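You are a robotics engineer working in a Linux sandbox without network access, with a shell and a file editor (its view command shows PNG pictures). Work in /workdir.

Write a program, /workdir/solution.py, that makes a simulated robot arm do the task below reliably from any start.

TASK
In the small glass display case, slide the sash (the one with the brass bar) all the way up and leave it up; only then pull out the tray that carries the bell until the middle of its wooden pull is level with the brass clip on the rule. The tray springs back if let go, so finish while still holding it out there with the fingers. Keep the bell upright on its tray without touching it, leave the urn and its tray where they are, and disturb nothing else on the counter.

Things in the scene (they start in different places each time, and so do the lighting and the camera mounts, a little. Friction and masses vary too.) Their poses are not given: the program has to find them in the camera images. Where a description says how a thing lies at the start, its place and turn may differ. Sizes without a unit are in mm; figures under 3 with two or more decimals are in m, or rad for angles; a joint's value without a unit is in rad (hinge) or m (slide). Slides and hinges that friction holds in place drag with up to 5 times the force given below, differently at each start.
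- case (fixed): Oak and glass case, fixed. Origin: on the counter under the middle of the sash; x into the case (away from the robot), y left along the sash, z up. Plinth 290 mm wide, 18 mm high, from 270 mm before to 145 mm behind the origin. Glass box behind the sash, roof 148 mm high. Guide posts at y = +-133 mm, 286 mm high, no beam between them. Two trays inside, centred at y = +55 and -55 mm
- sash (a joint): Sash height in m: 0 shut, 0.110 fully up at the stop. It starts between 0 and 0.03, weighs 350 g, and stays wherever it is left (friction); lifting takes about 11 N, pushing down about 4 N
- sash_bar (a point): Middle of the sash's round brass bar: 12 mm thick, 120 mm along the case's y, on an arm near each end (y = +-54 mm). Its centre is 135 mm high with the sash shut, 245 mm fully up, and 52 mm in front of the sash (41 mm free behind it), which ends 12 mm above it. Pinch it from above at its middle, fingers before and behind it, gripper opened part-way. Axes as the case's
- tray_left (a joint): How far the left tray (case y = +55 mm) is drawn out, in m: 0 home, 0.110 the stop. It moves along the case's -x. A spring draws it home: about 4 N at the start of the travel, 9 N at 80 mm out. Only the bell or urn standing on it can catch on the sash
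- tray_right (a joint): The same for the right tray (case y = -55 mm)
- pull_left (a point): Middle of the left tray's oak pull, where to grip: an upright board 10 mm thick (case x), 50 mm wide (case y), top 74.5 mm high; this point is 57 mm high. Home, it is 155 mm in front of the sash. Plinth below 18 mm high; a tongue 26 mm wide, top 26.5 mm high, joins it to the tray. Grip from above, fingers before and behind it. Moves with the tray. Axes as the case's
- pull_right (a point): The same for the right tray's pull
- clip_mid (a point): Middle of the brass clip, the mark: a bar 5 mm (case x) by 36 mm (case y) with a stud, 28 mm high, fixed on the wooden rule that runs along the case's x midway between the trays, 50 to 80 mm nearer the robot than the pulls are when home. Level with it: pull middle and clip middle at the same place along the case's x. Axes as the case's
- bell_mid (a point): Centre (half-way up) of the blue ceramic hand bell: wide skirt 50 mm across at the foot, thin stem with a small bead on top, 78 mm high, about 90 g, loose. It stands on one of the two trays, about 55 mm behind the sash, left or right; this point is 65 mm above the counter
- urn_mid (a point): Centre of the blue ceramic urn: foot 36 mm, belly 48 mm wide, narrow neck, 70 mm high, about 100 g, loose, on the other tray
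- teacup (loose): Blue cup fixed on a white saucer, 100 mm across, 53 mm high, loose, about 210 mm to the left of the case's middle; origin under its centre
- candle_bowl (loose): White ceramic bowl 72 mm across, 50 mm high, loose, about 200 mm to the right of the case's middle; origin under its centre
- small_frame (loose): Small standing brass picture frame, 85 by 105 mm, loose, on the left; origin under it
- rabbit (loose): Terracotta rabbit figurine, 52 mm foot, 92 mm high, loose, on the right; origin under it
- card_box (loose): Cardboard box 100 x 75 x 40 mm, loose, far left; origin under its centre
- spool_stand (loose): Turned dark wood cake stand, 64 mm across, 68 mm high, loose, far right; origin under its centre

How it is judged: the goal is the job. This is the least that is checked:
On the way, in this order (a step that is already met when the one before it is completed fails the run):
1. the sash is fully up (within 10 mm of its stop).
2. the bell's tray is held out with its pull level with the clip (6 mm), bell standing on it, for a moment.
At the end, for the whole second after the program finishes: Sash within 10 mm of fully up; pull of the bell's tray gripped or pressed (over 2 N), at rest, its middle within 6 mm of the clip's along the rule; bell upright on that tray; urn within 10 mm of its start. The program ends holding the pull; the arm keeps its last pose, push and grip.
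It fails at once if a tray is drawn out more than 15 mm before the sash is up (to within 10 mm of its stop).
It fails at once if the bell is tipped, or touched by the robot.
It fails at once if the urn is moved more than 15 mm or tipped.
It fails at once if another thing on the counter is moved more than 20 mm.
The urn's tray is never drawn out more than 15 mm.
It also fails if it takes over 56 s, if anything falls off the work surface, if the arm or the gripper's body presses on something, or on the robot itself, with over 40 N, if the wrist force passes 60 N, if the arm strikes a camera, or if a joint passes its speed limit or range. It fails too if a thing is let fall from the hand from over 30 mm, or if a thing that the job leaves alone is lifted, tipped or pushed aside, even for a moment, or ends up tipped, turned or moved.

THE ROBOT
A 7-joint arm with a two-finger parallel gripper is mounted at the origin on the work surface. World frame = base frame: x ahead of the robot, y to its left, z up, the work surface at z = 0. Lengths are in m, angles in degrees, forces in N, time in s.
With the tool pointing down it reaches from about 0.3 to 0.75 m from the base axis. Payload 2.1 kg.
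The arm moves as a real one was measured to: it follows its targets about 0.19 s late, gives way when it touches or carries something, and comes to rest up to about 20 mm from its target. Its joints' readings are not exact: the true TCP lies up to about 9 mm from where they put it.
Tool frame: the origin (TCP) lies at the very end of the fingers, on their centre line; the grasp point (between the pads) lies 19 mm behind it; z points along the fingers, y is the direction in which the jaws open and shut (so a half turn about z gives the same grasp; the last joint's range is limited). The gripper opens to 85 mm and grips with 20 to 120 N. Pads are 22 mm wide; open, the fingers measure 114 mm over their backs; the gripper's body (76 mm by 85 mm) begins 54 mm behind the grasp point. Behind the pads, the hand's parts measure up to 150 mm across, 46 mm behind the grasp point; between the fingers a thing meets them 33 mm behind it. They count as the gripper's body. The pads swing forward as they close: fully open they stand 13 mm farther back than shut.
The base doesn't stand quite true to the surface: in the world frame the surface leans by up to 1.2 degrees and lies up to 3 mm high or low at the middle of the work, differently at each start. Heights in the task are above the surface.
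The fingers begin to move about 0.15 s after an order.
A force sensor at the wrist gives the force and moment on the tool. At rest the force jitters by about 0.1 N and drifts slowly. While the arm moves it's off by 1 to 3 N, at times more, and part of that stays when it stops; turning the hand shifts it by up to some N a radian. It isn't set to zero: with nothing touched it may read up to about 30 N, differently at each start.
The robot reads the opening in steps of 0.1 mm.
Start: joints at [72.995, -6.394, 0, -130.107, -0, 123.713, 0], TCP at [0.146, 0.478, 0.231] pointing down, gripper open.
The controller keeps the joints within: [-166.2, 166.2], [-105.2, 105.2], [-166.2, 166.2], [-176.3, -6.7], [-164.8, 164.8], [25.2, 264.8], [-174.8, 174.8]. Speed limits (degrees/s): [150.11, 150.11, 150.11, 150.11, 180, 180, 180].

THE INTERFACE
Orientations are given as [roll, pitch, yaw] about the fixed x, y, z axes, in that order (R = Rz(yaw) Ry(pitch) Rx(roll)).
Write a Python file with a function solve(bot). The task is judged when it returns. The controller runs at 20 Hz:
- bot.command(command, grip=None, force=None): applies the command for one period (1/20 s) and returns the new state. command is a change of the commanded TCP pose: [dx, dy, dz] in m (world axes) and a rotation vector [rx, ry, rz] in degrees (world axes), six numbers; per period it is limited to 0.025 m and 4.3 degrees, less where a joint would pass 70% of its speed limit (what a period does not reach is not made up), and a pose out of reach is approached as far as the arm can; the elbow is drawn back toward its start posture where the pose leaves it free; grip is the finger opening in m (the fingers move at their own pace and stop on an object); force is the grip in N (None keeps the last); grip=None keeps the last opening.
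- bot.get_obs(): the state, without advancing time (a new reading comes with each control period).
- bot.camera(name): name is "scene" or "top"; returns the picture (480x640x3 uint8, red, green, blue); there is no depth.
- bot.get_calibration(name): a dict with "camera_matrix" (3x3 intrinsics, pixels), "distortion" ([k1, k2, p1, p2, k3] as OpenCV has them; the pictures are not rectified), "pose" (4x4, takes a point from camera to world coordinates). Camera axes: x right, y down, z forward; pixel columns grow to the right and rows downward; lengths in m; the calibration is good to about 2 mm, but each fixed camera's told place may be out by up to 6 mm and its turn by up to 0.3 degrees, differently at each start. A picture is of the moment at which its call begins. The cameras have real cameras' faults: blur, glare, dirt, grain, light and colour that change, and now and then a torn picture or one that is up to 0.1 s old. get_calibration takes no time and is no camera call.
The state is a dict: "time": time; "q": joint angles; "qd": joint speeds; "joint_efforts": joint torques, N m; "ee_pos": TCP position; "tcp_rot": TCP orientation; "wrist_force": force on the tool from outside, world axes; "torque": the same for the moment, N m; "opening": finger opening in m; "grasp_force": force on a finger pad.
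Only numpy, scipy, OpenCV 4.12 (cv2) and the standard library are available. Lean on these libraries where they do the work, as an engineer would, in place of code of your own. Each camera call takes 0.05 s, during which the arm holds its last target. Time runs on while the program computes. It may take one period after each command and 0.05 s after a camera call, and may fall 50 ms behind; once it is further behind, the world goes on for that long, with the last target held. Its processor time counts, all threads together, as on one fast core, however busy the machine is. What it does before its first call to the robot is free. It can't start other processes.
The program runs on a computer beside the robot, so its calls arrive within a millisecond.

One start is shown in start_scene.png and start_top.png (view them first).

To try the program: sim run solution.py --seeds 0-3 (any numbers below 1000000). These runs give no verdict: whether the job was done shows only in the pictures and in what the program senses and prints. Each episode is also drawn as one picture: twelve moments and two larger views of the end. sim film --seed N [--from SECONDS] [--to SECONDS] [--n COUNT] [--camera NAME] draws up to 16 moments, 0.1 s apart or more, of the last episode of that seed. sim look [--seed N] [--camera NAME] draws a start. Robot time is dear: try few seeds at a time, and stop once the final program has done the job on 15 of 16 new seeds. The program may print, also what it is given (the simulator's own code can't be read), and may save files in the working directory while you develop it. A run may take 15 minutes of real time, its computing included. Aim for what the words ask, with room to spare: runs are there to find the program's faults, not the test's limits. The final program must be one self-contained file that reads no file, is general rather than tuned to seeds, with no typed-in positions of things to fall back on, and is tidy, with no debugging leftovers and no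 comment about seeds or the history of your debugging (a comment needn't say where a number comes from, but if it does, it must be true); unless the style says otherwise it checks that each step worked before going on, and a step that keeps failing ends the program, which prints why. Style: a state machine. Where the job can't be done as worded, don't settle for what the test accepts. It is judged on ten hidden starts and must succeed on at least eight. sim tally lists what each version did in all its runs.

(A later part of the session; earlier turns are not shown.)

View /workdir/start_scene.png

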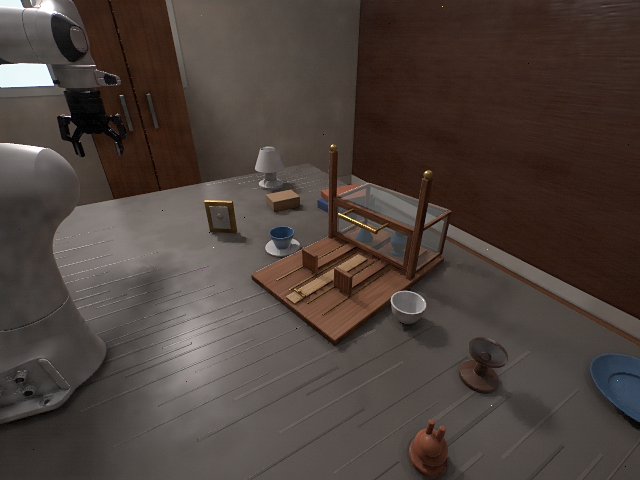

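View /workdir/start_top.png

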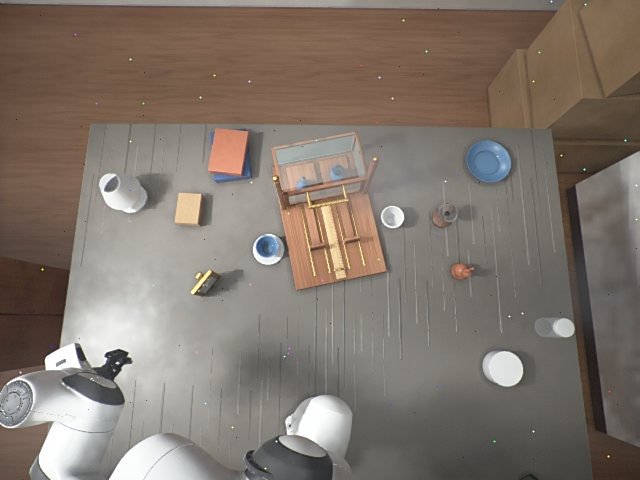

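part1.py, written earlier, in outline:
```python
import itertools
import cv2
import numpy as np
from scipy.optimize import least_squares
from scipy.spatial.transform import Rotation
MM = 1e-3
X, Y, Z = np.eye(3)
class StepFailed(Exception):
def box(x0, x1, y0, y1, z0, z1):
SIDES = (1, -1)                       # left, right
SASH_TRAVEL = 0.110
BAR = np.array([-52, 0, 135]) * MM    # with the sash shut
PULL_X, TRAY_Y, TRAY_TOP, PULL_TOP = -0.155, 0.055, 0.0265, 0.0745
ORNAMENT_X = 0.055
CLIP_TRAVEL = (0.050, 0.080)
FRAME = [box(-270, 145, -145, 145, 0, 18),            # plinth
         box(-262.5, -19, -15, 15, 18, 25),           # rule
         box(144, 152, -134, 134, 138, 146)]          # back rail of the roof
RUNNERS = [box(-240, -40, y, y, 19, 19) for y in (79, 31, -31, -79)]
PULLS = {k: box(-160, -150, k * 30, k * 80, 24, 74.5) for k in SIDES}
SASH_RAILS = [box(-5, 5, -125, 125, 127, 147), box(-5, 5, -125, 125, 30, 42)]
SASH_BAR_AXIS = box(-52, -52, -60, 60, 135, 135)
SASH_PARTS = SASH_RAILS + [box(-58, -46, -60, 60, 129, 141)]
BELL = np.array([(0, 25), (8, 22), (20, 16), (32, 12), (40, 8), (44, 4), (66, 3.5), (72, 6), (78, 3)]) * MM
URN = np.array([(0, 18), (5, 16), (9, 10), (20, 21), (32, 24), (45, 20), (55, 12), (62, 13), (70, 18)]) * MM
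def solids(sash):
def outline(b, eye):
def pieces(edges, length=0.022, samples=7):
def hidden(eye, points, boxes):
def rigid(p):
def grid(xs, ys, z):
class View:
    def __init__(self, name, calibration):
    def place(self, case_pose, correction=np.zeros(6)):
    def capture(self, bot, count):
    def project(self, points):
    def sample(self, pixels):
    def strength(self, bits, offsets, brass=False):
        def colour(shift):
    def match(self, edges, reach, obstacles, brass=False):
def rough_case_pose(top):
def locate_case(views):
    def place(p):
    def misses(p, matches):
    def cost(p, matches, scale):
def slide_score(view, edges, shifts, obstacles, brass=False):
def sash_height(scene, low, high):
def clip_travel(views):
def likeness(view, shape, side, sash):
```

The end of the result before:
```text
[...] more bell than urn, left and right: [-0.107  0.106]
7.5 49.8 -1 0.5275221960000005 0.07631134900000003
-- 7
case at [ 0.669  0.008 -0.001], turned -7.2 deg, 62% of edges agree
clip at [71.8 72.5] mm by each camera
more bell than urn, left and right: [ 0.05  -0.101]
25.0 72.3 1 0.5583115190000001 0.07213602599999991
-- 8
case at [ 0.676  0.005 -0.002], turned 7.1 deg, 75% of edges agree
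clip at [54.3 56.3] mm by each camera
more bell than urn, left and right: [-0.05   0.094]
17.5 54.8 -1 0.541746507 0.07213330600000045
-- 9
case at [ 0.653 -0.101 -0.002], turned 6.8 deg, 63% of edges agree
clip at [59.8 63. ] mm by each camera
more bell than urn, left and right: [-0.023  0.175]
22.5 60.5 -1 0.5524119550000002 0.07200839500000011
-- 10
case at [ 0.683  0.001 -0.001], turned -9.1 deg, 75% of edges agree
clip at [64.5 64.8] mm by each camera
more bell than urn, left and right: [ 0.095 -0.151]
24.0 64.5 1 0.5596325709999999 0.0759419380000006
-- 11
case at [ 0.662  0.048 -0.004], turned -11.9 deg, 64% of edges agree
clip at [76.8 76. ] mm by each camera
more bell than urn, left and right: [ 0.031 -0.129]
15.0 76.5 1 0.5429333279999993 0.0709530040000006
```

```bash
cd /workdir; cat > part2.py <<'E'


# ---------------------------------------------------------------- moving

PERIOD = 0.05
LAG = 4


class Arm:
    def __init__(self, bot):
        self.bot = bot
        self.obs = bot.get_obs()
        self.goal, self.goal_turn = self.position, self.turn
        self.sent, self.sent_turn = self.position, self.turn
        self.trim, self.trim_turn = np.zeros(3), np.zeros(3)
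        self.past = [(self.goal, self.goal_turn)] * LAG
        self.opening = self.squeeze = None

    @property
    def position(self):
        return np.array(self.obs["ee_pos"])

    @property
    def turn(self):
        return Rotation.from_euler("xyz", self.obs["tcp_rot"], degrees=True)

    def tick(self, gain=0.12):
        due, due_turn = self.past.pop(0)
        self.past.append((self.goal, self.goal_turn))
        self.trim = self.trim + gain * (due - self.position)
        self.trim_turn += gain * (due_turn * self.turn.inv()).as_rotvec()
        target, target_turn = self.goal + self.trim, Rotation.from_rotvec(self.trim_turn) * self.goal_turn
        command = np.r_[target - self.sent, (target_turn * self.sent_turn.inv()).as_rotvec(degrees=True)]
        self.sent, self.sent_turn = target, target_turn
        self.obs = self.bot.command(command, grip=self.opening, force=self.squeeze)

    def move(self, goal, seconds, turn=None, gain=0.12):
        start, start_turn = self.goal, self.goal_turn
        swing = np.zeros(3) if turn is None else (turn * start_turn.inv()).as_rotvec()
        n = int(seconds / PERIOD)
        for t in np.arange(1, n + 1) / n:
            s = t * t * (3 - 2 * t)
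            self.goal, self.goal_turn = start + s * (goal - start), Rotation.from_rotvec(s * swing) * start_turn
            self.tick(gain)

    def wait(self, seconds, gain=0.12):
        for _ in range(round(seconds / PERIOD)):
            self.tick(gain)


def solve(bot):
    V = [View(c, bot.get_calibration(c)) for c in ("top", "scene")]
    for v in V: v.capture(bot, 6)
    C = locate_case(V); h = sash_height(V[1], -.004, .036); c = clip_travel(V); k = bell_side(V[0], h)
    print(h, c, k)
    W = lambda p: C[:3, :3] @ p + C[:3, 3]
    down = Rotation.from_matrix(C[:3, :3]) * Rotation.from_euler("xyz", [180, 0, -90], degrees=True)
    a = Arm(bot); a.opening = .038
    mid = Rotation.from_euler("xyz", [180, 0, -10], degrees=True)
    def mark(s): bot.mark(s, a, C, V)
    a.move(np.array([.38, .3, .36]), 2, mid, gain=.03)
    a.move(W(BAR + [0, 0, h + .04] - .0*X) * [1, 1, 0] + [0, 0, .34], 2.2, down, gain=.03)
    a.move(W(BAR + [0, 0, h + .025]), 1.5); a.wait(1); mark('above')
    a.move(W(BAR + [0, 0, h - .017]), 1.2); a.wait(1); mark('at bar')
    a.opening, a.squeeze = 0, 100; a.wait(1.2, 0); mark('gripped')
    z0 = a.position[2]; f0 = a.obs['wrist_force']
    for i in range(140):
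        a.goal = a.goal + C[:3, 2] * .0015; a.tick(0)
        if np.linalg.norm(a.obs['wrist_force'] - f0) > 45 or a.goal[2]-z0 > .11-h+.04: break
    a.wait(.5, 0); mark('lifted')
    a.move(a.position, 1, gain=0); a.wait(.5,0)
    a.opening = .038; a.wait(.7, 0); mark('released')
    a.move(a.goal + .05 * Z, 1)
    P = np.array([PULL_X, k * TRAY_Y, 0])
    a.move(W(P + [-.02, 0, .29]), 1.2)
    a.move(W(P + [0, 0, .095]), 2); a.wait(1); mark('above pull')
    a.move(W(P + [0, 0, .048]), 1.2); a.wait(1); mark('at pull')
    a.opening, a.squeeze = 0, 60; a.wait(1.2, 0); mark('gripped pull')
    a.goal = a.position; a.trim = a.sent - a.goal; a.past = [(a.goal, a.goal_turn)] * LAG
    a.move(a.goal - c * C[:3, 0], 3); a.wait(2); mark('drawn'); a.wait(2, 0); mark('end')
E
cat > dev.py <<'E'


import pickle as _pk, os as _os, time as _tm
class _Rec:
    def __init__(s, bot): s.b=bot; s.log=[]; s.frames=[]; s.marks=[]; s.cal={c:bot.get_calibration(c) for c in('top','scene')}
    def get_obs(s): return s.b.get_obs()
    def get_calibration(s,c): return s.cal[c]
    def camera(s,c):
        im=s.b.camera(c); s.frames.append((s.b.get_obs()['time'],c,im)); return im
    def command(s,c,grip=None,force=None):
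        o=s.b.command(c,grip=grip,force=force); s.log.append((np.array(c),grip,o)); return o
    def mark(s,name,a,C,V):
        for c in ('scene','scene','top'): s.camera(c)
        s.marks.append((name,a.obs['time'])); s.C=C
        print(name,round(a.obs['time'],2),((a.position-C[:3,3])@C[:3,:3]*1e3).round(1),'err',((a.position-a.goal)*1e3).round(1),'trim',(a.trim*1e3).round(1),np.degrees(a.trim_turn).round(1),a.obs['wrist_force'].round(1),round(a.obs['opening'],4))
_solve=solve
def solve(bot):
    r=_Rec(bot)
    try: _solve(r)
    finally:
        name='data/run_%d_%d.pkl'%(_tm.time()%1e6,_os.getpid()); del r.b
        _pk.dump(r.__dict__,open(name,'wb')); print('saved',name)
E
cat part1.py part2.py dev.py > try.py; sim run try.py --seeds 0-1
```

```text
seed 0: ran (36.93 s, 0.72 s of it while the program computed)
  peaks (forces smoothed over 0.04 s; joint_speed as a share of its limit): {'wrist_N': 22.58, 'joint_speed': 0.3}
  printed:
    case at [0.686 0.042 0.002], turned -12.6 deg, 66% of edges agree
    clip at [56.8 56. ] mm by each camera
    more bell than urn, left and right: [-0.159  0.03 ]
    0.014499999999999999 0.056250000000000015 -1
    above 7.94 [-51.4   2.3 172.7] err [ 1.1  2.1 -1.8] trim [3.1 0.3 6.5] [ 0.7 -1.2  0.7] [  3.2   5.6 -10.7] 0.038
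    at bar 10.24 [-50.6   0.4 130.3] err [ 1.4  0.1 -2.2] trim [ 0.2 -0.2  6.3] [ 0.2 -1.3 -0.9] [  3.    5.5 -10.6] 0.038
    gripped 11.59 [-50.5   0.7 132.6] err [1.6 0.3 0.1] trim [ 0.2 -0.2  6.3] [ 0.2 -1.3 -0.9] [  3.6   5.6 -10.7] 0.0093
    lifted 16.79 [-50.2  -0.3 227.2] err [  1.7  -0.3 -41.8] trim [ 0.2 -0.2  6.3] [ 0.2 -1.3 -0.9] [  7.7   5.4 -32.8] 0.0092
    released 19.14 [-4.940e+01  1.000e-01  2.278e+02] err [0.9 0.2 0.6] trim [ 0.2 -0.2  6.3] [ 0.2 -1.3 -0.9] [  3.2   5.3 -11. ] 0.038
    above pull 24.44 [-153.8  -54.7   93.3] err [ 1.2  0.  -1.7] trim [2.7 2.4 6.8] [ 1.3 -1.3  0.4] [  2.9   5.2 -10.6] 0.038
    at pull 26.74 [-152.4  -54.3   46. ] err [ 2.7  0.2 -2. ] trim [3.3 1.9 6.7] [ 1.2 -1.1  0.3] [  3.    5.3 -10.9] 0.038
    gripped pull 28.09 [-154.   -54.    47.6] err [ 1.2  0.8 -0.4] trim [3.3 1.9 6.7] [ 1.2 -1.1  0.3] [  3.2   5.5 -12.7] 0.009
    drawn 33.24 [-210.9  -53.6   47.4] err [-0.6  0.5 -0.2] trim [-15.5   2.    9.2] [-0.   0.1 -2.3] [ 10.9   4.9 -17.2] 0.009
    end 35.39 [-210.9  -53.6   47.4] err [-0.6  0.5 -0.2] trim [-15.5   2.    9.2] [-0.   0.1 -2.3] [ 10.7   4.8 -17.2] 0.009
    saved data/run_219702_10803.pkl
seed 1: ran (36.83 s, 0.63 s of it while the program computed)
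  peaks (forces smoothed over 0.04 s; joint_speed as a share of its limit): {'wrist_N': 20.8, 'joint_speed': 0.29}
  printed:
    case at [ 0.686  0.004 -0.005], turned 11.3 deg, 77% of edges agree
    clip at [76.5 74.3] mm by each camera
    more bell than urn, left and right: [ 0.081 -0.113]
    0.014000000000000002 0.07575000000000004 1
    above 7.93 [-50.1   1.1 172.3] err [ 1.7  1.4 -1.7] trim [ 2.6 -0.6  6.6] [ 0.5 -1.   0.8] [ 0.5 -5.8 -2.6] 0.038
    at bar 10.23 [-50.6  -0.3 129.9] err [ 1.4 -0.  -2.2] trim [ 0.  -0.4  6.2] [ 0.  -1.1 -0.9] [ 0.6 -5.7 -2.5] 0.038
    gripped 11.58 [-53.9  -0.3 132.1] err [-1.8 -0.7  0.1] trim [ 0.  -0.4  6.2] [ 0.  -1.1 -0.9] [-0.2 -6.  -2.1] 0.0092
    lifted 16.78 [-53.7  -0.8 230.9] err [ -1.9  -1.1 -37.5] trim [ 0.  -0.4  6.2] [ 0.  -1.1 -0.9] [  3.   -6.4 -23.4] 0.009
    released 19.13 [-51.   -1.4 232.5] err [ 2.7 -0.   1.5] trim [ 0.  -0.4  6.2] [ 0.  -1.1 -0.9] [ 0.6 -5.9 -2.7] 0.038
    above pull 24.43 [-153.8   54.8   93.3] err [ 1.2  0.1 -1.7] trim [ 2.4 -0.4  6.5] [-0.3 -1.2 -0.7] [ 0.3 -5.7 -2.8] 0.038
    at pull 26.73 [-152.4   54.7   45.9] err [ 2.6  0.2 -2.1] trim [ 3.2 -0.4  6.4] [-0.3 -0.9 -0.6] [ 0.3 -5.8 -2.5] 0.038
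    gripped pull 28.08 [-156.6   54.5   47.5] err [-1.5 -0.8 -0.4] trim [ 3.2 -0.4  6.4] [-0.3 -0.9 -0.6] [-1.3 -6.1 -3.3] 0.0092
    drawn 33.23 [-233.1   55.5   47.6] err [-0.9  0.8  0. ] trim [-13.5 -11.7   7.2] [ 0.7  0.1 -1.1] [ 7.9  0.1 -7.8] 0.0092
    end 35.38 [-233.1   55.5   47.6] err [-0.9  0.8  0. ] trim [-13.5 -11.7   7.2] [ 0.7  0.1 -1.1] [ 7.7  0.4 -7.6] 0.0092
    saved data/run_219702_10804.pkl
seed 0 drawn, picture: /workdir/pics/film_14_0.png
seed 1 drawn, picture: /workdir/pics/film_14_1.png
2 run
```

View /workdir/pics/film_14_0.png

```bash
cd /workdir; cat > lg.py <<'E'
import pickle,sys,numpy as np
np.set_printoptions(linewidth=200,suppress=True,precision=1)
d=pickle.load(open(sys.argv[1],'rb'));t0,t1,st=map(float,sys.argv[2:5]);C=d['C'];cmd=d['log'][0][2]['ee_pos'].copy();f0=d['log'][0][2]['wrist_force']
for i,(c,g,o) in enumerate(d['log']):
    cmd=cmd+c[:3]
    if t0<=o['time']<=t1 and i%st==0: print(round(o['time'],2),(cmd-C[:3,3])@C[:3,:3]*1e3,(o['ee_pos']-C[:3,3])@C[:3,:3]*1e3,o['tcp_rot'],(o['wrist_force']-f0)@C[:3,:3],round(o['opening']*1e3,1),round(o['grasp_force']))
E
python3 lg.py data/run_219702_10803.pkl 5 36 5
cat > v3.py <<'E'
import pickle,sys,numpy as np,cv2
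out=[]
for f in sys.argv[1:]:
    d=pickle.load(open(f,'rb')); fr=d['frames'][12:]
    out.append(np.hstack([cv2.resize(fr[3*i][2][120:340,220:440,::-1],None,fx=3,fy=3,interpolation=cv2.INTER_CUBIC) for i in (1,3,9)]))
cv2.imwrite('pics/v3.png',np.vstack(out))
E
python3 v3.py data/run_219702_1080*.pkl
```

View /workdir/pics/v3.png

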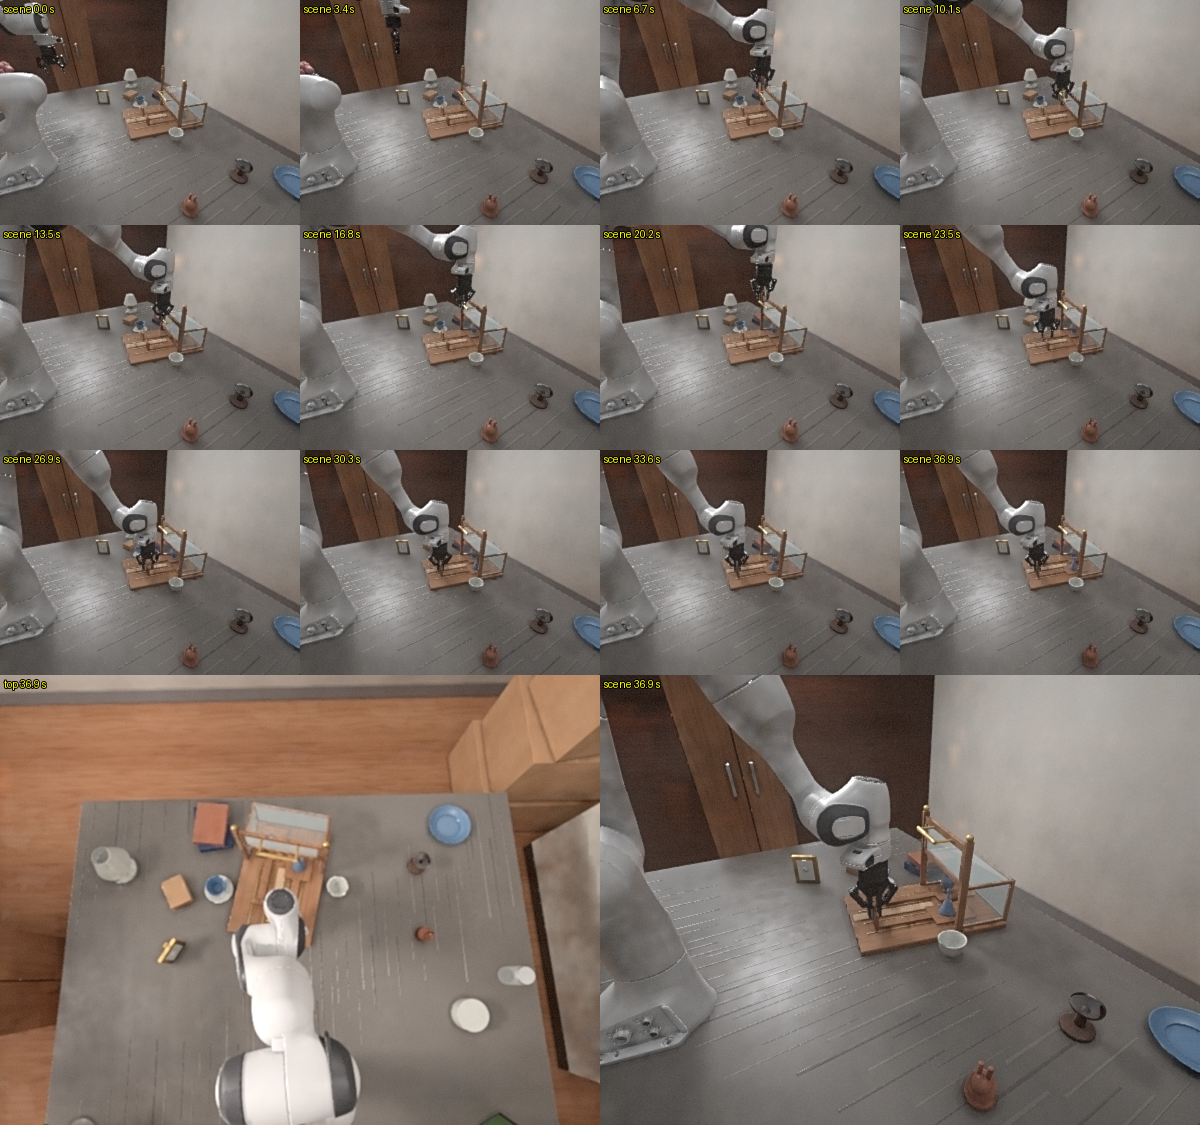

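```text
5.04 [-73.   16.5 343.7] [-102.    25.6  341.5] [-179.6   -0.7  -87.4] [ 0.3 -1.5 -0.4] 38.0 0
5.29 [-50.4   3.4 342.3] [-67.8   6.2 338.8] [-179.8   -0.6  -97.8] [ 0.8 -1.4 -0.3] 38.0 0
5.54 [-47.1   2.4 340.4] [-48.2  -3.8 336.9] [-179.9   -0.7 -103.1] [ 0.4 -1.2  0.2] 38.0 0
5.79 [-50.7   5.1 320.5] [-46.   -1.3 333.4] [ 179.8   -0.4 -103.7] [ 0.3 -1.1  0.6] 38.0 0
6.04 [-53.3   5.3 281.1] [-49.6   2.1 313.7] [ 179.    -0.2 -103.3] [ 0.3 -0.9  1. ] 38.0 0
6.29 [-54.8   4.1 235.2] [-50.1   2.1 269.1] [ 179.3    0.1 -103.4] [-0.6 -1.7  0.5] 38.0 0
6.54 [-55.4   3.1 197.6] [-52.9   0.9 222.2] [ 179.5    0.3 -103.6] [-0.6 -1.5 -0.2] 38.0 0
6.79 [-54.2   2.8 175.2] [-54.9   0.1 188.2] [ 179.7    0.4 -103.3] [-0.2 -1.1 -0.5] 38.0 0
7.04 [-52.5   2.9 172.6] [-54.6  -0.4 171.4] [ 179.7    0.5 -102.9] [-0.1 -1.  -0.4] 38.0 0
7.29 [-51.1   3.  175. ] [-53.8   0.2 170.2] [ 179.7    0.7 -102.7] [-0.1 -0.7 -0.2] 38.0 0
7.54 [-50.    2.7 177.6] [-53.8   1.  170.1] [ 179.7    1.  -102.7] [ 0.1 -0.5 -0. ] 38.0 0
7.79 [-49.1   1.8 180.1] [-52.6   2.1 171.5] [ 179.8    1.2 -102.7] [ 0.  -0.6 -0.1] 38.0 0
8.19 [-49.4   0.5 180.4] [-50.3   1.6 173.6] [-179.8    1.  -102.4] [ 0.  -0.7  0.1] 38.0 0
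8.44 [-50.4  -0.3 172.2] [-50.2   1.1 173.5] [-179.8    0.8 -102.2] [-0.3 -0.9  0.1] 38.0 0
8.69 [-51.4  -0.9 155.6] [-51.7   0.2 169.9] [ 179.9    0.6 -102. ] [-0.2 -1.   0.4] 38.0 0
8.94 [-51.1  -0.7 137.7] [-53.   -0.7 152.4] [ 179.6    0.5 -102. ] [-0.6 -1.4 -0. ] 38.0 0
9.19 [-50.5  -0.3 129.5] [-52.6  -0.7 133.8] [ 179.6    0.4 -102. ] [ 0.1 -1.4 -0.2] 38.0 0
9.44 [-50.4   0.  131.3] [-51.8  -0.2 128.3] [ 179.7    0.4 -102.3] [-0.2 -0.8  0.4] 38.0 0
9.69 [-50.7   0.1 133.8] [-51.3   0.2 128.4] [ 179.8    0.4 -102.5] [ 0.1 -0.9  0. ] 38.0 0
9.94 [-51.1  -0.  136.2] [-51.2   0.1 128.4] [ 179.8    0.4 -102.6] [ 0. -1.  0.] 38.0 0
10.19 [-51.7  -0.2 138.5] [-50.7   0.3 129.8] [ 180.     0.5 -102.6] [-0.  -0.6  0.2] 38.0 0
10.59 [-51.8  -0.2 138.8] [-50.    0.7 132.5] [-179.8    0.5 -102.6] [ 0.  -0.7  0. ] 32.1 0
10.84 [-51.8  -0.2 138.8] [-50.5   0.6 132.6] [-179.9    0.5 -102.5] [ 0.5 -0.6 -0.7] 9.3 97
11.09 [-51.8  -0.2 138.8] [-50.5   0.7 132.6] [-179.9    0.5 -102.5] [ 0.2 -0.6  0.1] 9.3 97
11.34 [-51.8  -0.2 138.8] [-50.5   0.7 132.6] [-179.9    0.5 -102.4] [ 0.2 -0.6 -0.1] 9.3 98
11.59 [-51.8  -0.2 138.8] [-50.5   0.7 132.6] [-179.9    0.5 -102.4] [ 0.3 -0.6  0.1] 9.3 98
11.99 [-51.8  -0.2 146.3] [-50.5   0.7 132.6] [-179.9    0.5 -102.4] [ 1.6 -0.2 -2.7] 9.3 97
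12.24 [-51.8  -0.2 153.8] [-50.4   0.7 132.7] [-179.9    0.5 -102.4] [ 2.8  0.1 -6.7] 9.3 97
12.49 [-51.8  -0.2 161.3] [-50.3   0.7 132.9] [-179.8    0.5 -102.4] [ 2.8  0.2 -9.8] 9.3 97
12.74 [-51.8  -0.2 168.8] [-50.2   0.7 133. ] [-179.8    0.5 -102.4] [  2.8   0.1 -13.1] 9.3 97
12.99 [-51.8  -0.2 176.3] [-50.1   0.8 133.2] [-179.8    0.5 -102.3] [  2.5  -0.2 -15.5] 9.3 97
13.24 [-51.8  -0.2 183.8] [-50.2   0.7 137.8] [-179.9    0.5 -102.3] [  2.2  -0.3 -15.9] 9.3 97
13.49 [-51.8  -0.2 191.3] [-50.2   0.6 146.2] [-179.9    0.5 -102.3] [  1.7  -0.2 -15.7] 9.3 97
13.74 [-51.8  -0.2 198.8] [-50.2   0.6 153.8] [-179.9    0.5 -102.3] [  2.2  -0.4 -15.5] 9.3 97
13.99 [-51.8  -0.2 206.3] [-50.1   0.4 161. ] [-180.     0.5 -102.4] [  1.7  -0.4 -15.1] 9.3 97
14.24 [-51.8  -0.2 213.8] [-50.2   0.4 168.4] [ 180.     0.5 -102.4] [  1.8  -0.6 -15.6] 9.3 97
14.49 [-51.8  -0.2 221.3] [-50.2   0.3 175.8] [ 179.9    0.5 -102.4] [  1.8  -0.5 -15.5] 9.3 97
14.74 [-51.8  -0.2 228.8] [-50.2   0.2 183.2] [ 179.9    0.4 -102.4] [  1.7  -0.8 -15.8] 9.3 97
14.99 [-51.8  -0.2 236.3] [-50.2   0.1 190.6] [ 179.8    0.4 -102.4] [  1.4  -0.7 -15.6] 9.3 97
15.24 [-51.8  -0.2 243.8] [-50.2   0.1 198. ] [ 179.8    0.4 -102.4] [  1.7  -0.5 -15.7] 9.3 97
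15.49 [-51.8  -0.2 251.3] [-50.2  -0.  205.4] [ 179.7    0.4 -102.4] [  1.1  -1.  -15.4] 9.3 97
15.74 [-51.8  -0.2 258.8] [-50.2  -0.1 212.8] [ 179.7    0.4 -102.4] [  1.6  -0.8 -15.5] 9.3 97
15.99 [-51.8  -0.2 266.3] [-50.2  -0.2 220.3] [ 179.6    0.4 -102.4] [  0.9  -1.  -15.5] 9.3 97
16.24 [-51.8  -0.2 273.8] [-50.3  -0.3 227.2] [ 179.5    0.3 -102.4] [  4.1   0.2 -18.3] 9.2 100
16.49 [-51.8  -0.2 275.3] [-50.2  -0.3 227.2] [ 179.5    0.3 -102.4] [  4.5  -0.  -21.9] 9.2 100
16.74 [-51.8  -0.2 275.3] [-50.2  -0.2 227.2] [ 179.5    0.4 -102.4] [  4.5  -0.  -21.8] 9.2 100
17.14 [-51.6  -0.2 270.9] [-50.2  -0.2 227.2] [ 179.5    0.4 -102.4] [  4.5   0.1 -21.8] 9.2 100
17.39 [-51.1  -0.3 257.5] [-50.3  -0.3 227. ] [ 179.5    0.3 -102.4] [  2.8  -0.5 -17.1] 9.2 100
17.64 [-50.4  -0.4 242.5] [-50.4  -0.3 226.7] [ 179.5    0.3 -102.4] [  2.   -0.6 -10.5] 9.2 101
17.89 [-50.1  -0.5 233.8] [-50.4  -0.4 226.5] [ 179.5    0.4 -102.4] [ 0.1 -0.8 -3.8] 9.2 101
18.14 [-50.   -0.5 233.5] [-50.4  -0.4 226.5] [ 179.5    0.4 -102.4] [-0.4 -1.1 -2.3] 9.2 102
18.39 [-50.   -0.5 233.5] [-50.4  -0.3 226.5] [ 179.5    0.4 -102.4] [-0.4 -1.2 -2.5] 9.2 102
18.64 [-50.   -0.5 233.5] [-50.3  -0.3 226.2] [ 179.5    0.4 -102.4] [-0.8 -1.  -0.5] 15.1 0
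18.89 [-50.   -0.5 233.5] [-49.5   0.1 227.6] [ 179.8    0.5 -102.5] [ 0.1 -0.9  0.1] 38.0 0
19.14 [-50.   -0.5 233.5] [-49.4   0.1 227.8] [ 179.8    0.5 -102.5] [-0.  -1.  -0.2] 38.0 0
19.54 [-50.5  -0.6 241. ] [-49.4   0.1 228.2] [ 179.8    0.5 -102.5] [ 0.2 -0.9 -0.1] 38.0 0
19.79 [-51.3  -0.8 259.6] [-48.1   0.7 236.5] [-179.5    0.7 -102.6] [-0.4 -0.9 -0.5] 38.0 0
20.04 [-53.   -1.4 279.7] [-48.    1.2 256.3] [-179.     0.9 -102.6] [-0.4 -1.   0. ] 38.0 0
20.29 [-53.8  -1.9 288. ] [-50.2   0.6 276.7] [-179.5    0.7 -102.6] [-0.1 -0.8  0.6] 38.0 0
20.54 [-68.9  -8.8 287.3] [-51.3  -0.3 281.7] [-179.8    0.5 -102.6] [ 0.1 -0.8  0.1] 38.0 0
20.79 [-108.4  -25.9  289.2] [-63.7  -7.3 280.1] [ 179.3    0.3 -102.8] [ 0.7 -1.  -0.1] 38.0 0
21.04 [-156.6  -46.2  293.5] [-106.1  -25.6  285.3] [ 178.1   -0.1 -103.3] [-0.3 -1.1 -0.1] 38.0 0
21.29 [-189.3  -60.6  294.2] [-155.1  -44.9  294.4] [ 178.7    0.  -103.7] [-0.6 -0.3  0.1] 38.0 0
21.54 [-191.2  -62.9  289.5] [-187.8  -57.   295.2] [ 179.8    0.4 -103.4] [-1.4 -1.1  0.4] 38.0 0
21.79 [-180.1  -60.9  272.6] [-190.7  -58.8  287.9] [-179.4    0.6 -102.8] [-0.4 -0.4  0.5] 38.0 0
22.04 [-169.1  -58.9  243.9] [-181.5  -57.4  269.3] [-179.3    0.5 -102.6] [-0.3 -0.8  0.8] 38.0 0
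22.29 [-162.3  -57.9  208.2] [-170.2  -55.9  236.7] [-179.8    0.3 -102.5] [ 0.  -0.6  0.3] 38.0 0
22.54 [-159.1  -57.5  171.7] [-163.3  -55.5  198.7] [ 179.9    0.2 -102.5] [-0.1 -0.6 -0.2] 38.0 0
22.79 [-157.   -57.1  137.9] [-160.3  -56.   162.5] [ 179.9    0.1 -102.5] [ 0.1 -0.7 -0.2] 38.0 0
23.04 [-154.8  -56.4  110.3] [-158.4  -56.7  130.4] [ 179.9    0.  -102.4] [-0.4 -1.1  0.2] 38.0 0
23.29 [-153.   -55.2   93.8] [-156.3  -57.   105.1] [ 179.9    0.  -102.4] [-0.  -0.6  0.1] 38.0 0
23.54 [-152.7  -54.1   92.2] [-155.3  -56.6   91.2] [ 179.7    0.2 -102.5] [ 0.2 -0.6 -0.3] 38.0 0
23.79 [-152.5  -53.3   95.1] [-155.1  -56.2   90.1] [ 179.7    0.3 -102.6] [-0.1 -1.   0.2] 38.0 0
24.04 [-152.6  -52.6   98. ] [-154.9  -56.    90.2] [ 179.8    0.4 -102.6] [-0.1 -0.9 -0.1] 38.0 0
24.29 [-152.7  -52.1  100.7] [-154.5  -55.3   91.6] [ 179.9    0.4 -102.6] [ 0.2 -1.  -0.1] 38.0 0
24.69 [-153.3  -52.2  100.9] [-153.1  -54.4   95.1] [-179.7    0.5 -102.6] [-0.3 -0.6  0.2] 38.0 0
24.94 [-154.5  -52.6   91. ] [-153.1  -54.3   95.1] [-179.7    0.6 -102.6] [-0.3 -0.7  0. ] 38.0 0
25.19 [-155.3  -52.9   72.1] [-155.3  -54.8   89.7] [ 179.9    0.5 -102.6] [-0.  -1.1  0.4] 38.0 0
25.44 [-154.7  -53.    52.4] [-156.6  -55.1   69.5] [ 179.8    0.5 -102.6] [-0.3 -0.8 -0.2] 38.0 0
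25.69 [-153.7  -52.8   43.5] [-157.   -55.5   49. ] [ 179.7    0.4 -102.6] [-0.6 -1.   0. ] 38.0 0
25.94 [-152.4  -52.5   45.9] [-157.2  -55.7   42.1] [ 179.6    0.4 -102.6] [-0.1 -0.9  0.1] 38.0 0
26.19 [-151.2  -52.1   49.4] [-156.3  -55.4   42.6] [ 179.8    0.4 -102.6] [-0.3 -1.  -0.1] 38.0 0
26.44 [-151.   -52.    52.3] [-154.   -54.7   44. ] [-180.     0.5 -102.6] [-0.  -1.1  0.1] 38.0 0
26.69 [-152.   -52.3   54.4] [-152.6  -54.3   45.6] [-179.8    0.6 -102.6] [-0.2 -0.7 -0. ] 38.0 0
27.09 [-152.2  -52.4   54.6] [-151.6  -54.    47.6] [-179.6    0.6 -102.6] [-0.  -0.8 -0.1] 32.1 0
27.34 [-152.2  -52.4   54.6] [-154.   -54.    47.6] [-180.     0.6 -102.1] [-0.  -0.6 -1.6] 9.0 60
27.59 [-152.2  -52.4   54.6] [-154.   -54.    47.6] [-180.     0.6 -102.1] [-0.  -0.8 -1.7] 9.0 60
27.84 [-152.2  -52.4   54.6] [-154.   -54.    47.6] [-180.     0.6 -102.1] [-0.  -0.9 -1.9] 9.0 60
28.09 [-152.2  -52.4   54.6] [-154.   -54.    47.6] [-180.     0.6 -102.1] [-0.1 -0.8 -1.9] 9.0 60
28.49 [-153.3  -52.4   54.6] [-154.   -54.    47.6] [-180.     0.6 -102.1] [-0.  -0.9 -1.8] 9.0 60
28.74 [-156.9  -52.4   54.6] [-154.   -54.    47.6] [-180.     0.6 -102.1] [-0.1 -1.1 -1.8] 9.0 60
28.99 [-163.6  -52.4   54.7] [-154.1  -54.    47.5] [-180.     0.6 -102.1] [ 1.3 -1.2 -1.1] 9.0 61
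29.24 [-174.   -52.4   54.7] [-154.6  -54.    47.5] [-179.9    0.6 -102.1] [ 4.5 -1.  -2.2] 9.0 60
29.49 [-186.7  -52.5   54.8] [-162.2  -53.9   47.4] [-179.9    0.7 -102. ] [ 4.7 -0.3 -2.4] 9.0 60
29.74 [-197.9  -52.5   54.9] [-173.7  -53.8   47.4] [-179.9    0.7 -102.1] [ 5.6  0.2 -3.3] 9.0 60
29.99 [-206.6  -52.7   55. ] [-183.5  -53.7   47.4] [-180.     0.7 -102.3] [ 5.9  0.1 -4.1] 9.0 60
30.24 [-213.7  -52.8   55.1] [-191.2  -53.7   47.4] [ 180.     0.7 -102.4] [ 6.5 -0.5 -4.5] 9.0 60
30.49 [-219.8  -53.    55.2] [-197.6  -53.6   47.3] [ 180.     0.7 -102.5] [ 6.8 -0.4 -4.6] 9.0 61
30.74 [-224.8  -53.2   55.4] [-203.   -53.6   47.4] [ 179.9    0.6 -102.5] [ 6.6 -0.3 -5. ] 9.0 61
30.99 [-228.   -53.5   55.5] [-207.4  -53.6   47.3] [ 179.9    0.5 -102.5] [ 7.2 -0.6 -5.3] 9.0 61
31.24 [-229.1  -53.7   55.6] [-210.1  -53.6   47.4] [ 179.9    0.5 -102.5] [ 7.5 -0.3 -6.1] 9.0 61
31.49 [-228.8  -53.9   55.8] [-211.   -53.6   47.3] [ 179.9    0.5 -102.6] [ 7.4 -0.3 -6. ] 9.0 61
31.74 [-228.4  -54.1   55.9] [-210.9  -53.6   47.4] [ 179.9    0.5 -102.6] [ 7.5 -0.2 -6.1] 9.0 61
31.99 [-227.9  -54.3   56.1] [-210.9  -53.7   47.4] [ 179.9    0.5 -102.6] [ 7.6 -0.2 -6.1] 9.0 61
32.24 [-227.5  -54.5   56.2] [-210.9  -53.6   47.3] [ 179.9    0.5 -102.6] [ 7.5  0.  -6.2] 9.0 61
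32.49 [-227.1  -54.8   56.3] [-210.9  -53.6   47.3] [ 179.9    0.5 -102.6] [ 7.5  0.1 -6.2] 9.0 61
32.74 [-226.7  -55.    56.5] [-210.9  -53.7   47.3] [ 179.9    0.5 -102.6] [ 7.5  0.2 -6.2] 9.0 61
32.99 [-226.2  -55.2   56.6] [-211.   -53.7   47.3] [ 179.9    0.5 -102.6] [ 7.6  0.1 -6.3] 9.0 61
33.24 [-225.8  -55.4   56.7] [-210.9  -53.6   47.4] [ 179.9    0.5 -102.6] [ 7.6  0.2 -6.3] 9.0 61
33.64 [-225.8  -55.4   56.7] [-210.9  -53.6   47.4] [ 179.9    0.5 -102.6] [ 7.5  0.2 -6.3] 9.0 61
33.89 [-225.8  -55.4   56.7] [-210.9  -53.6   47.4] [ 179.9    0.5 -102.6] [ 7.5  0.2 -6.2] 9.0 61
34.14 [-225.8  -55.4   56.7] [-210.9  -53.6   47.4] [ 179.9    0.5 -102.6] [ 7.5  0.  -6.3] 9.0 61
34.39 [-225.8  -55.4   56.7] [-210.9  -53.7   47.4] [ 179.9    0.5 -102.6] [ 7.4  0.2 -6.2] 9.0 61
34.64 [-225.8  -55.4   56.7] [-210.9  -53.7   47.4] [ 179.9    0.5 -102.6] [ 7.5  0.1 -6.3] 9.0 61
34.89 [-225.8  -55.4   56.7] [-210.9  -53.7   47.3] [ 179.9    0.5 -102.6] [ 7.5  0.2 -6.3] 9.0 61
35.14 [-225.8  -55.4   56.7] [-210.9  -53.7   47.4] [ 179.9    0.5 -102.6] [ 7.5  0.3 -6.3] 9.0 61
35.39 [-225.8  -55.4   56.7] [-210.9  -53.6   47.4] [ 179.9    0.5 -102.6] [ 7.5  0.1 -6.3] 9.0 61
```

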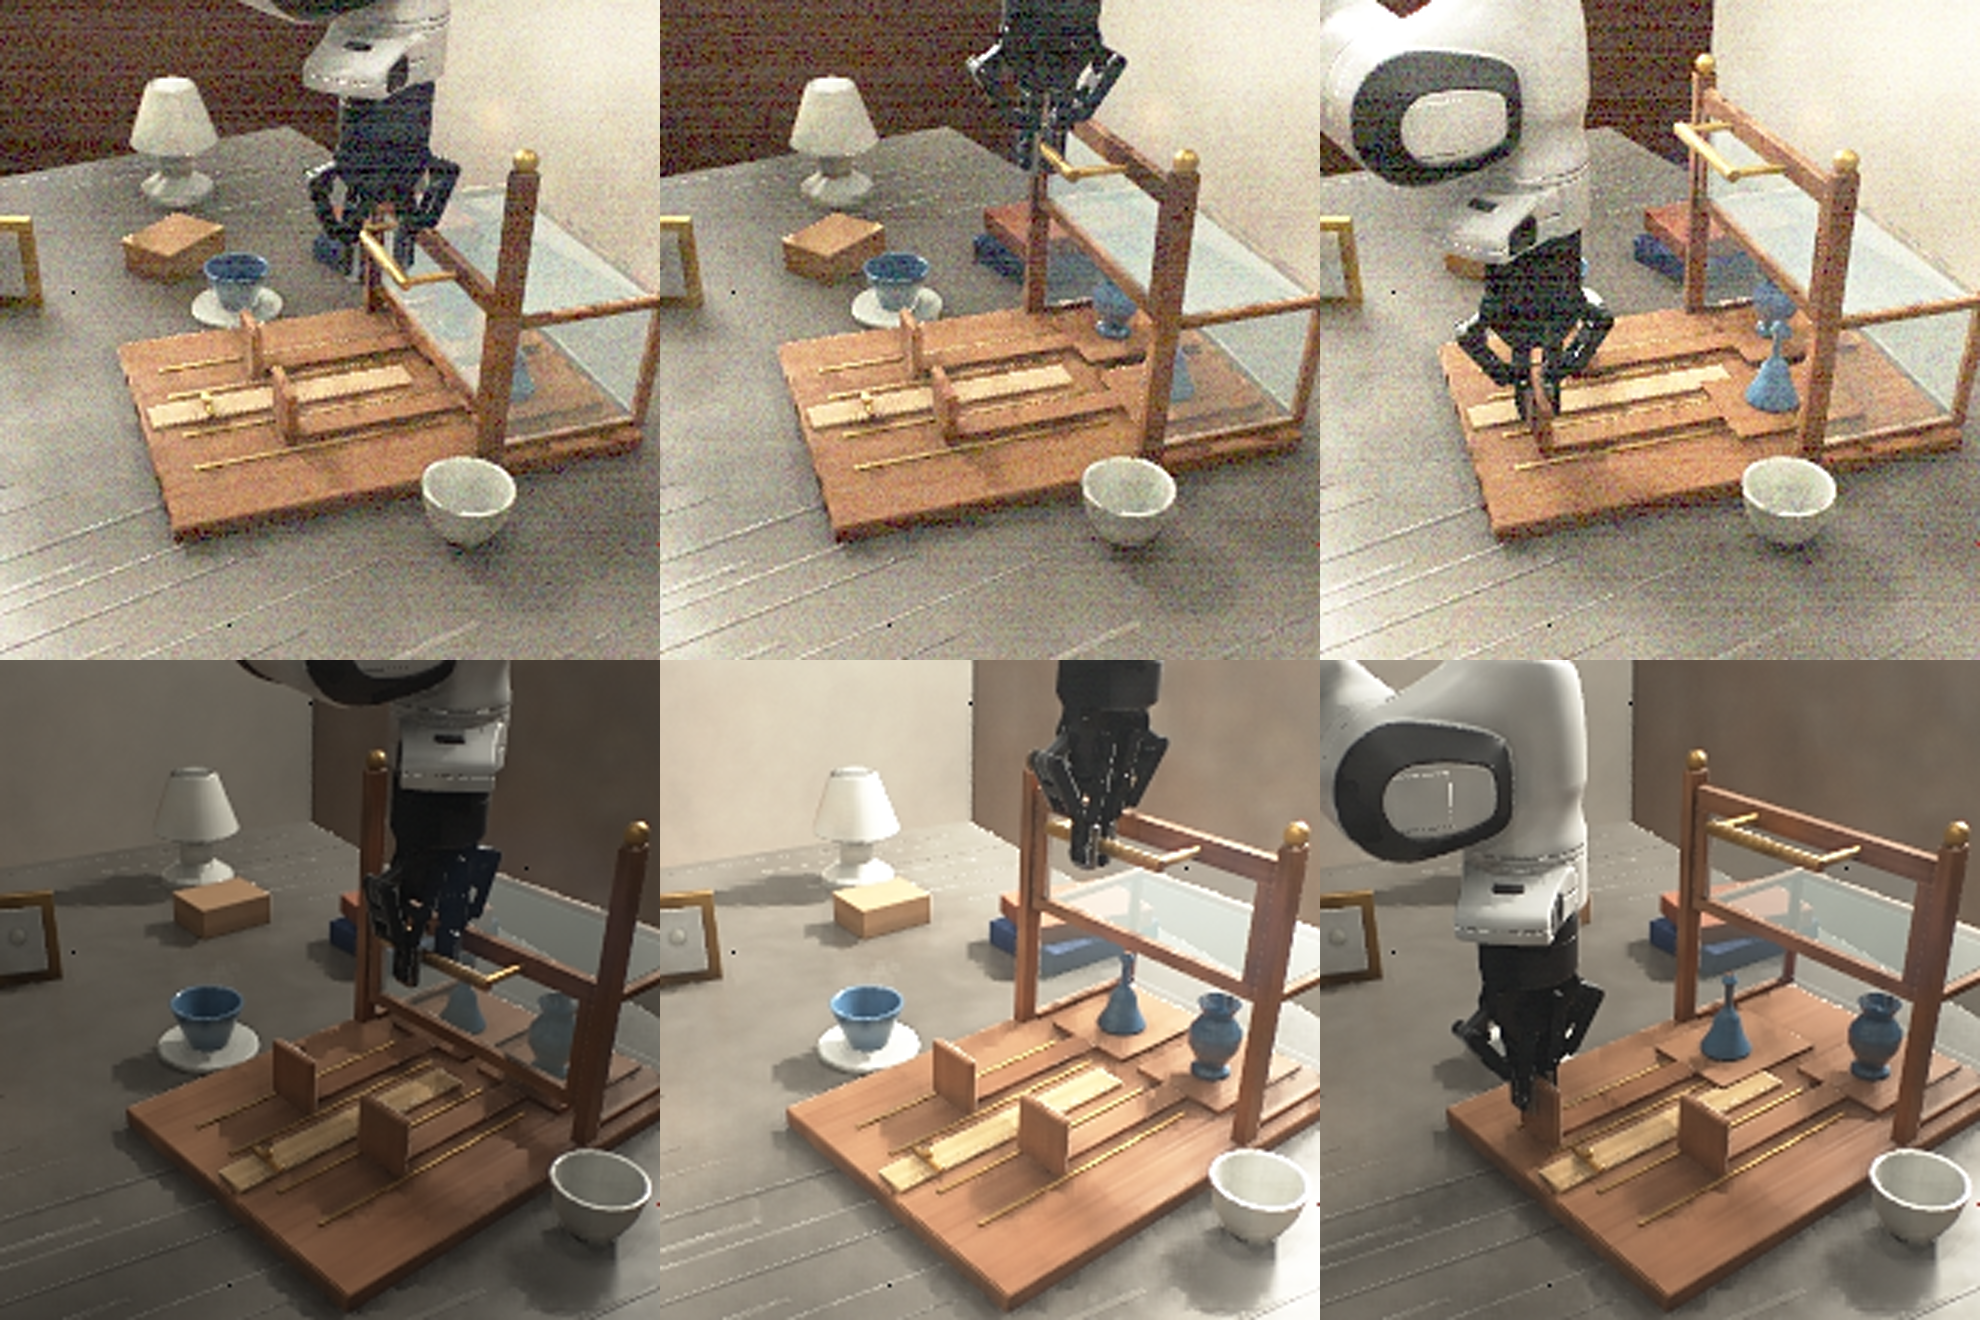

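```bash
cd /workdir; cat > t6.py <<'E'
from part1 import *
import pickle,sys
class B:
    def __init__(s,fr): s.d={c:[f[2] for f in fr if f[1]==c] for c in('top','scene')}
    def camera(s,c): return s.d[c].pop(0)
out=[]
for f in sys.argv[1:]:
    d=pickle.load(open(f,'rb')); b=B(d['frames'])
    V=[View(c,d['cal'][c]) for c in('top','scene')]
    for v in V: v.capture(b,6)
    locate_case(V)
    print([round(1e3*(V[1].capture(B(d['frames'][12+3*i:]),2) or sash_height(V[1],-.005,.12)),1) for i in range(10)])
    for v in V:
        v.image=np.mean([x[2] for x in d['frames'][-6:] if x[1]==v.name],0).astype(np.float32)
        g=grid(np.arange(-280,160,.5)*MM,np.arange(120,-120,-.5)*MM,.0265).transpose(1,0,2)
        im=np.clip(v.sample(v.project(g)),0,255).astype(np.uint8)[...,::-1].copy()
        for x in range(-280,160,10): cv2.line(im,((x+280)*2,236),((x+280)*2,244 if x%50 else 256),(0,255,0))
        out.append(im)
cv2.imwrite('pics/v4.png',np.vstack([np.hstack(out[i:i+2]) for i in range(0,len(out),2)]))
E
python3 t6.py data/run_219702_1080*.pkl
```

View /workdir/pics/v4.png

```text
case at [0.686 0.042 0.002], turned -12.6 deg, 66% of edges agree
[np.float64(14.5), np.float64(14.5), np.float64(17.0), np.float64(111.0), np.float64(111.5), np.float64(111.5), np.float64(111.0), np.float64(111.0), np.float64(110.5), np.float64(110.0)]
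case at [ 0.686  0.004 -0.005], turned 11.3 deg, 77% of edges agree
[np.float64(14.0), np.float64(14.5), np.float64(14.0), np.float64(111.5), np.float64(111.5), np.float64(111.5), np.float64(111.5), np.float64(111.5), np.float64(112.0), np.float64(112.0)]
```

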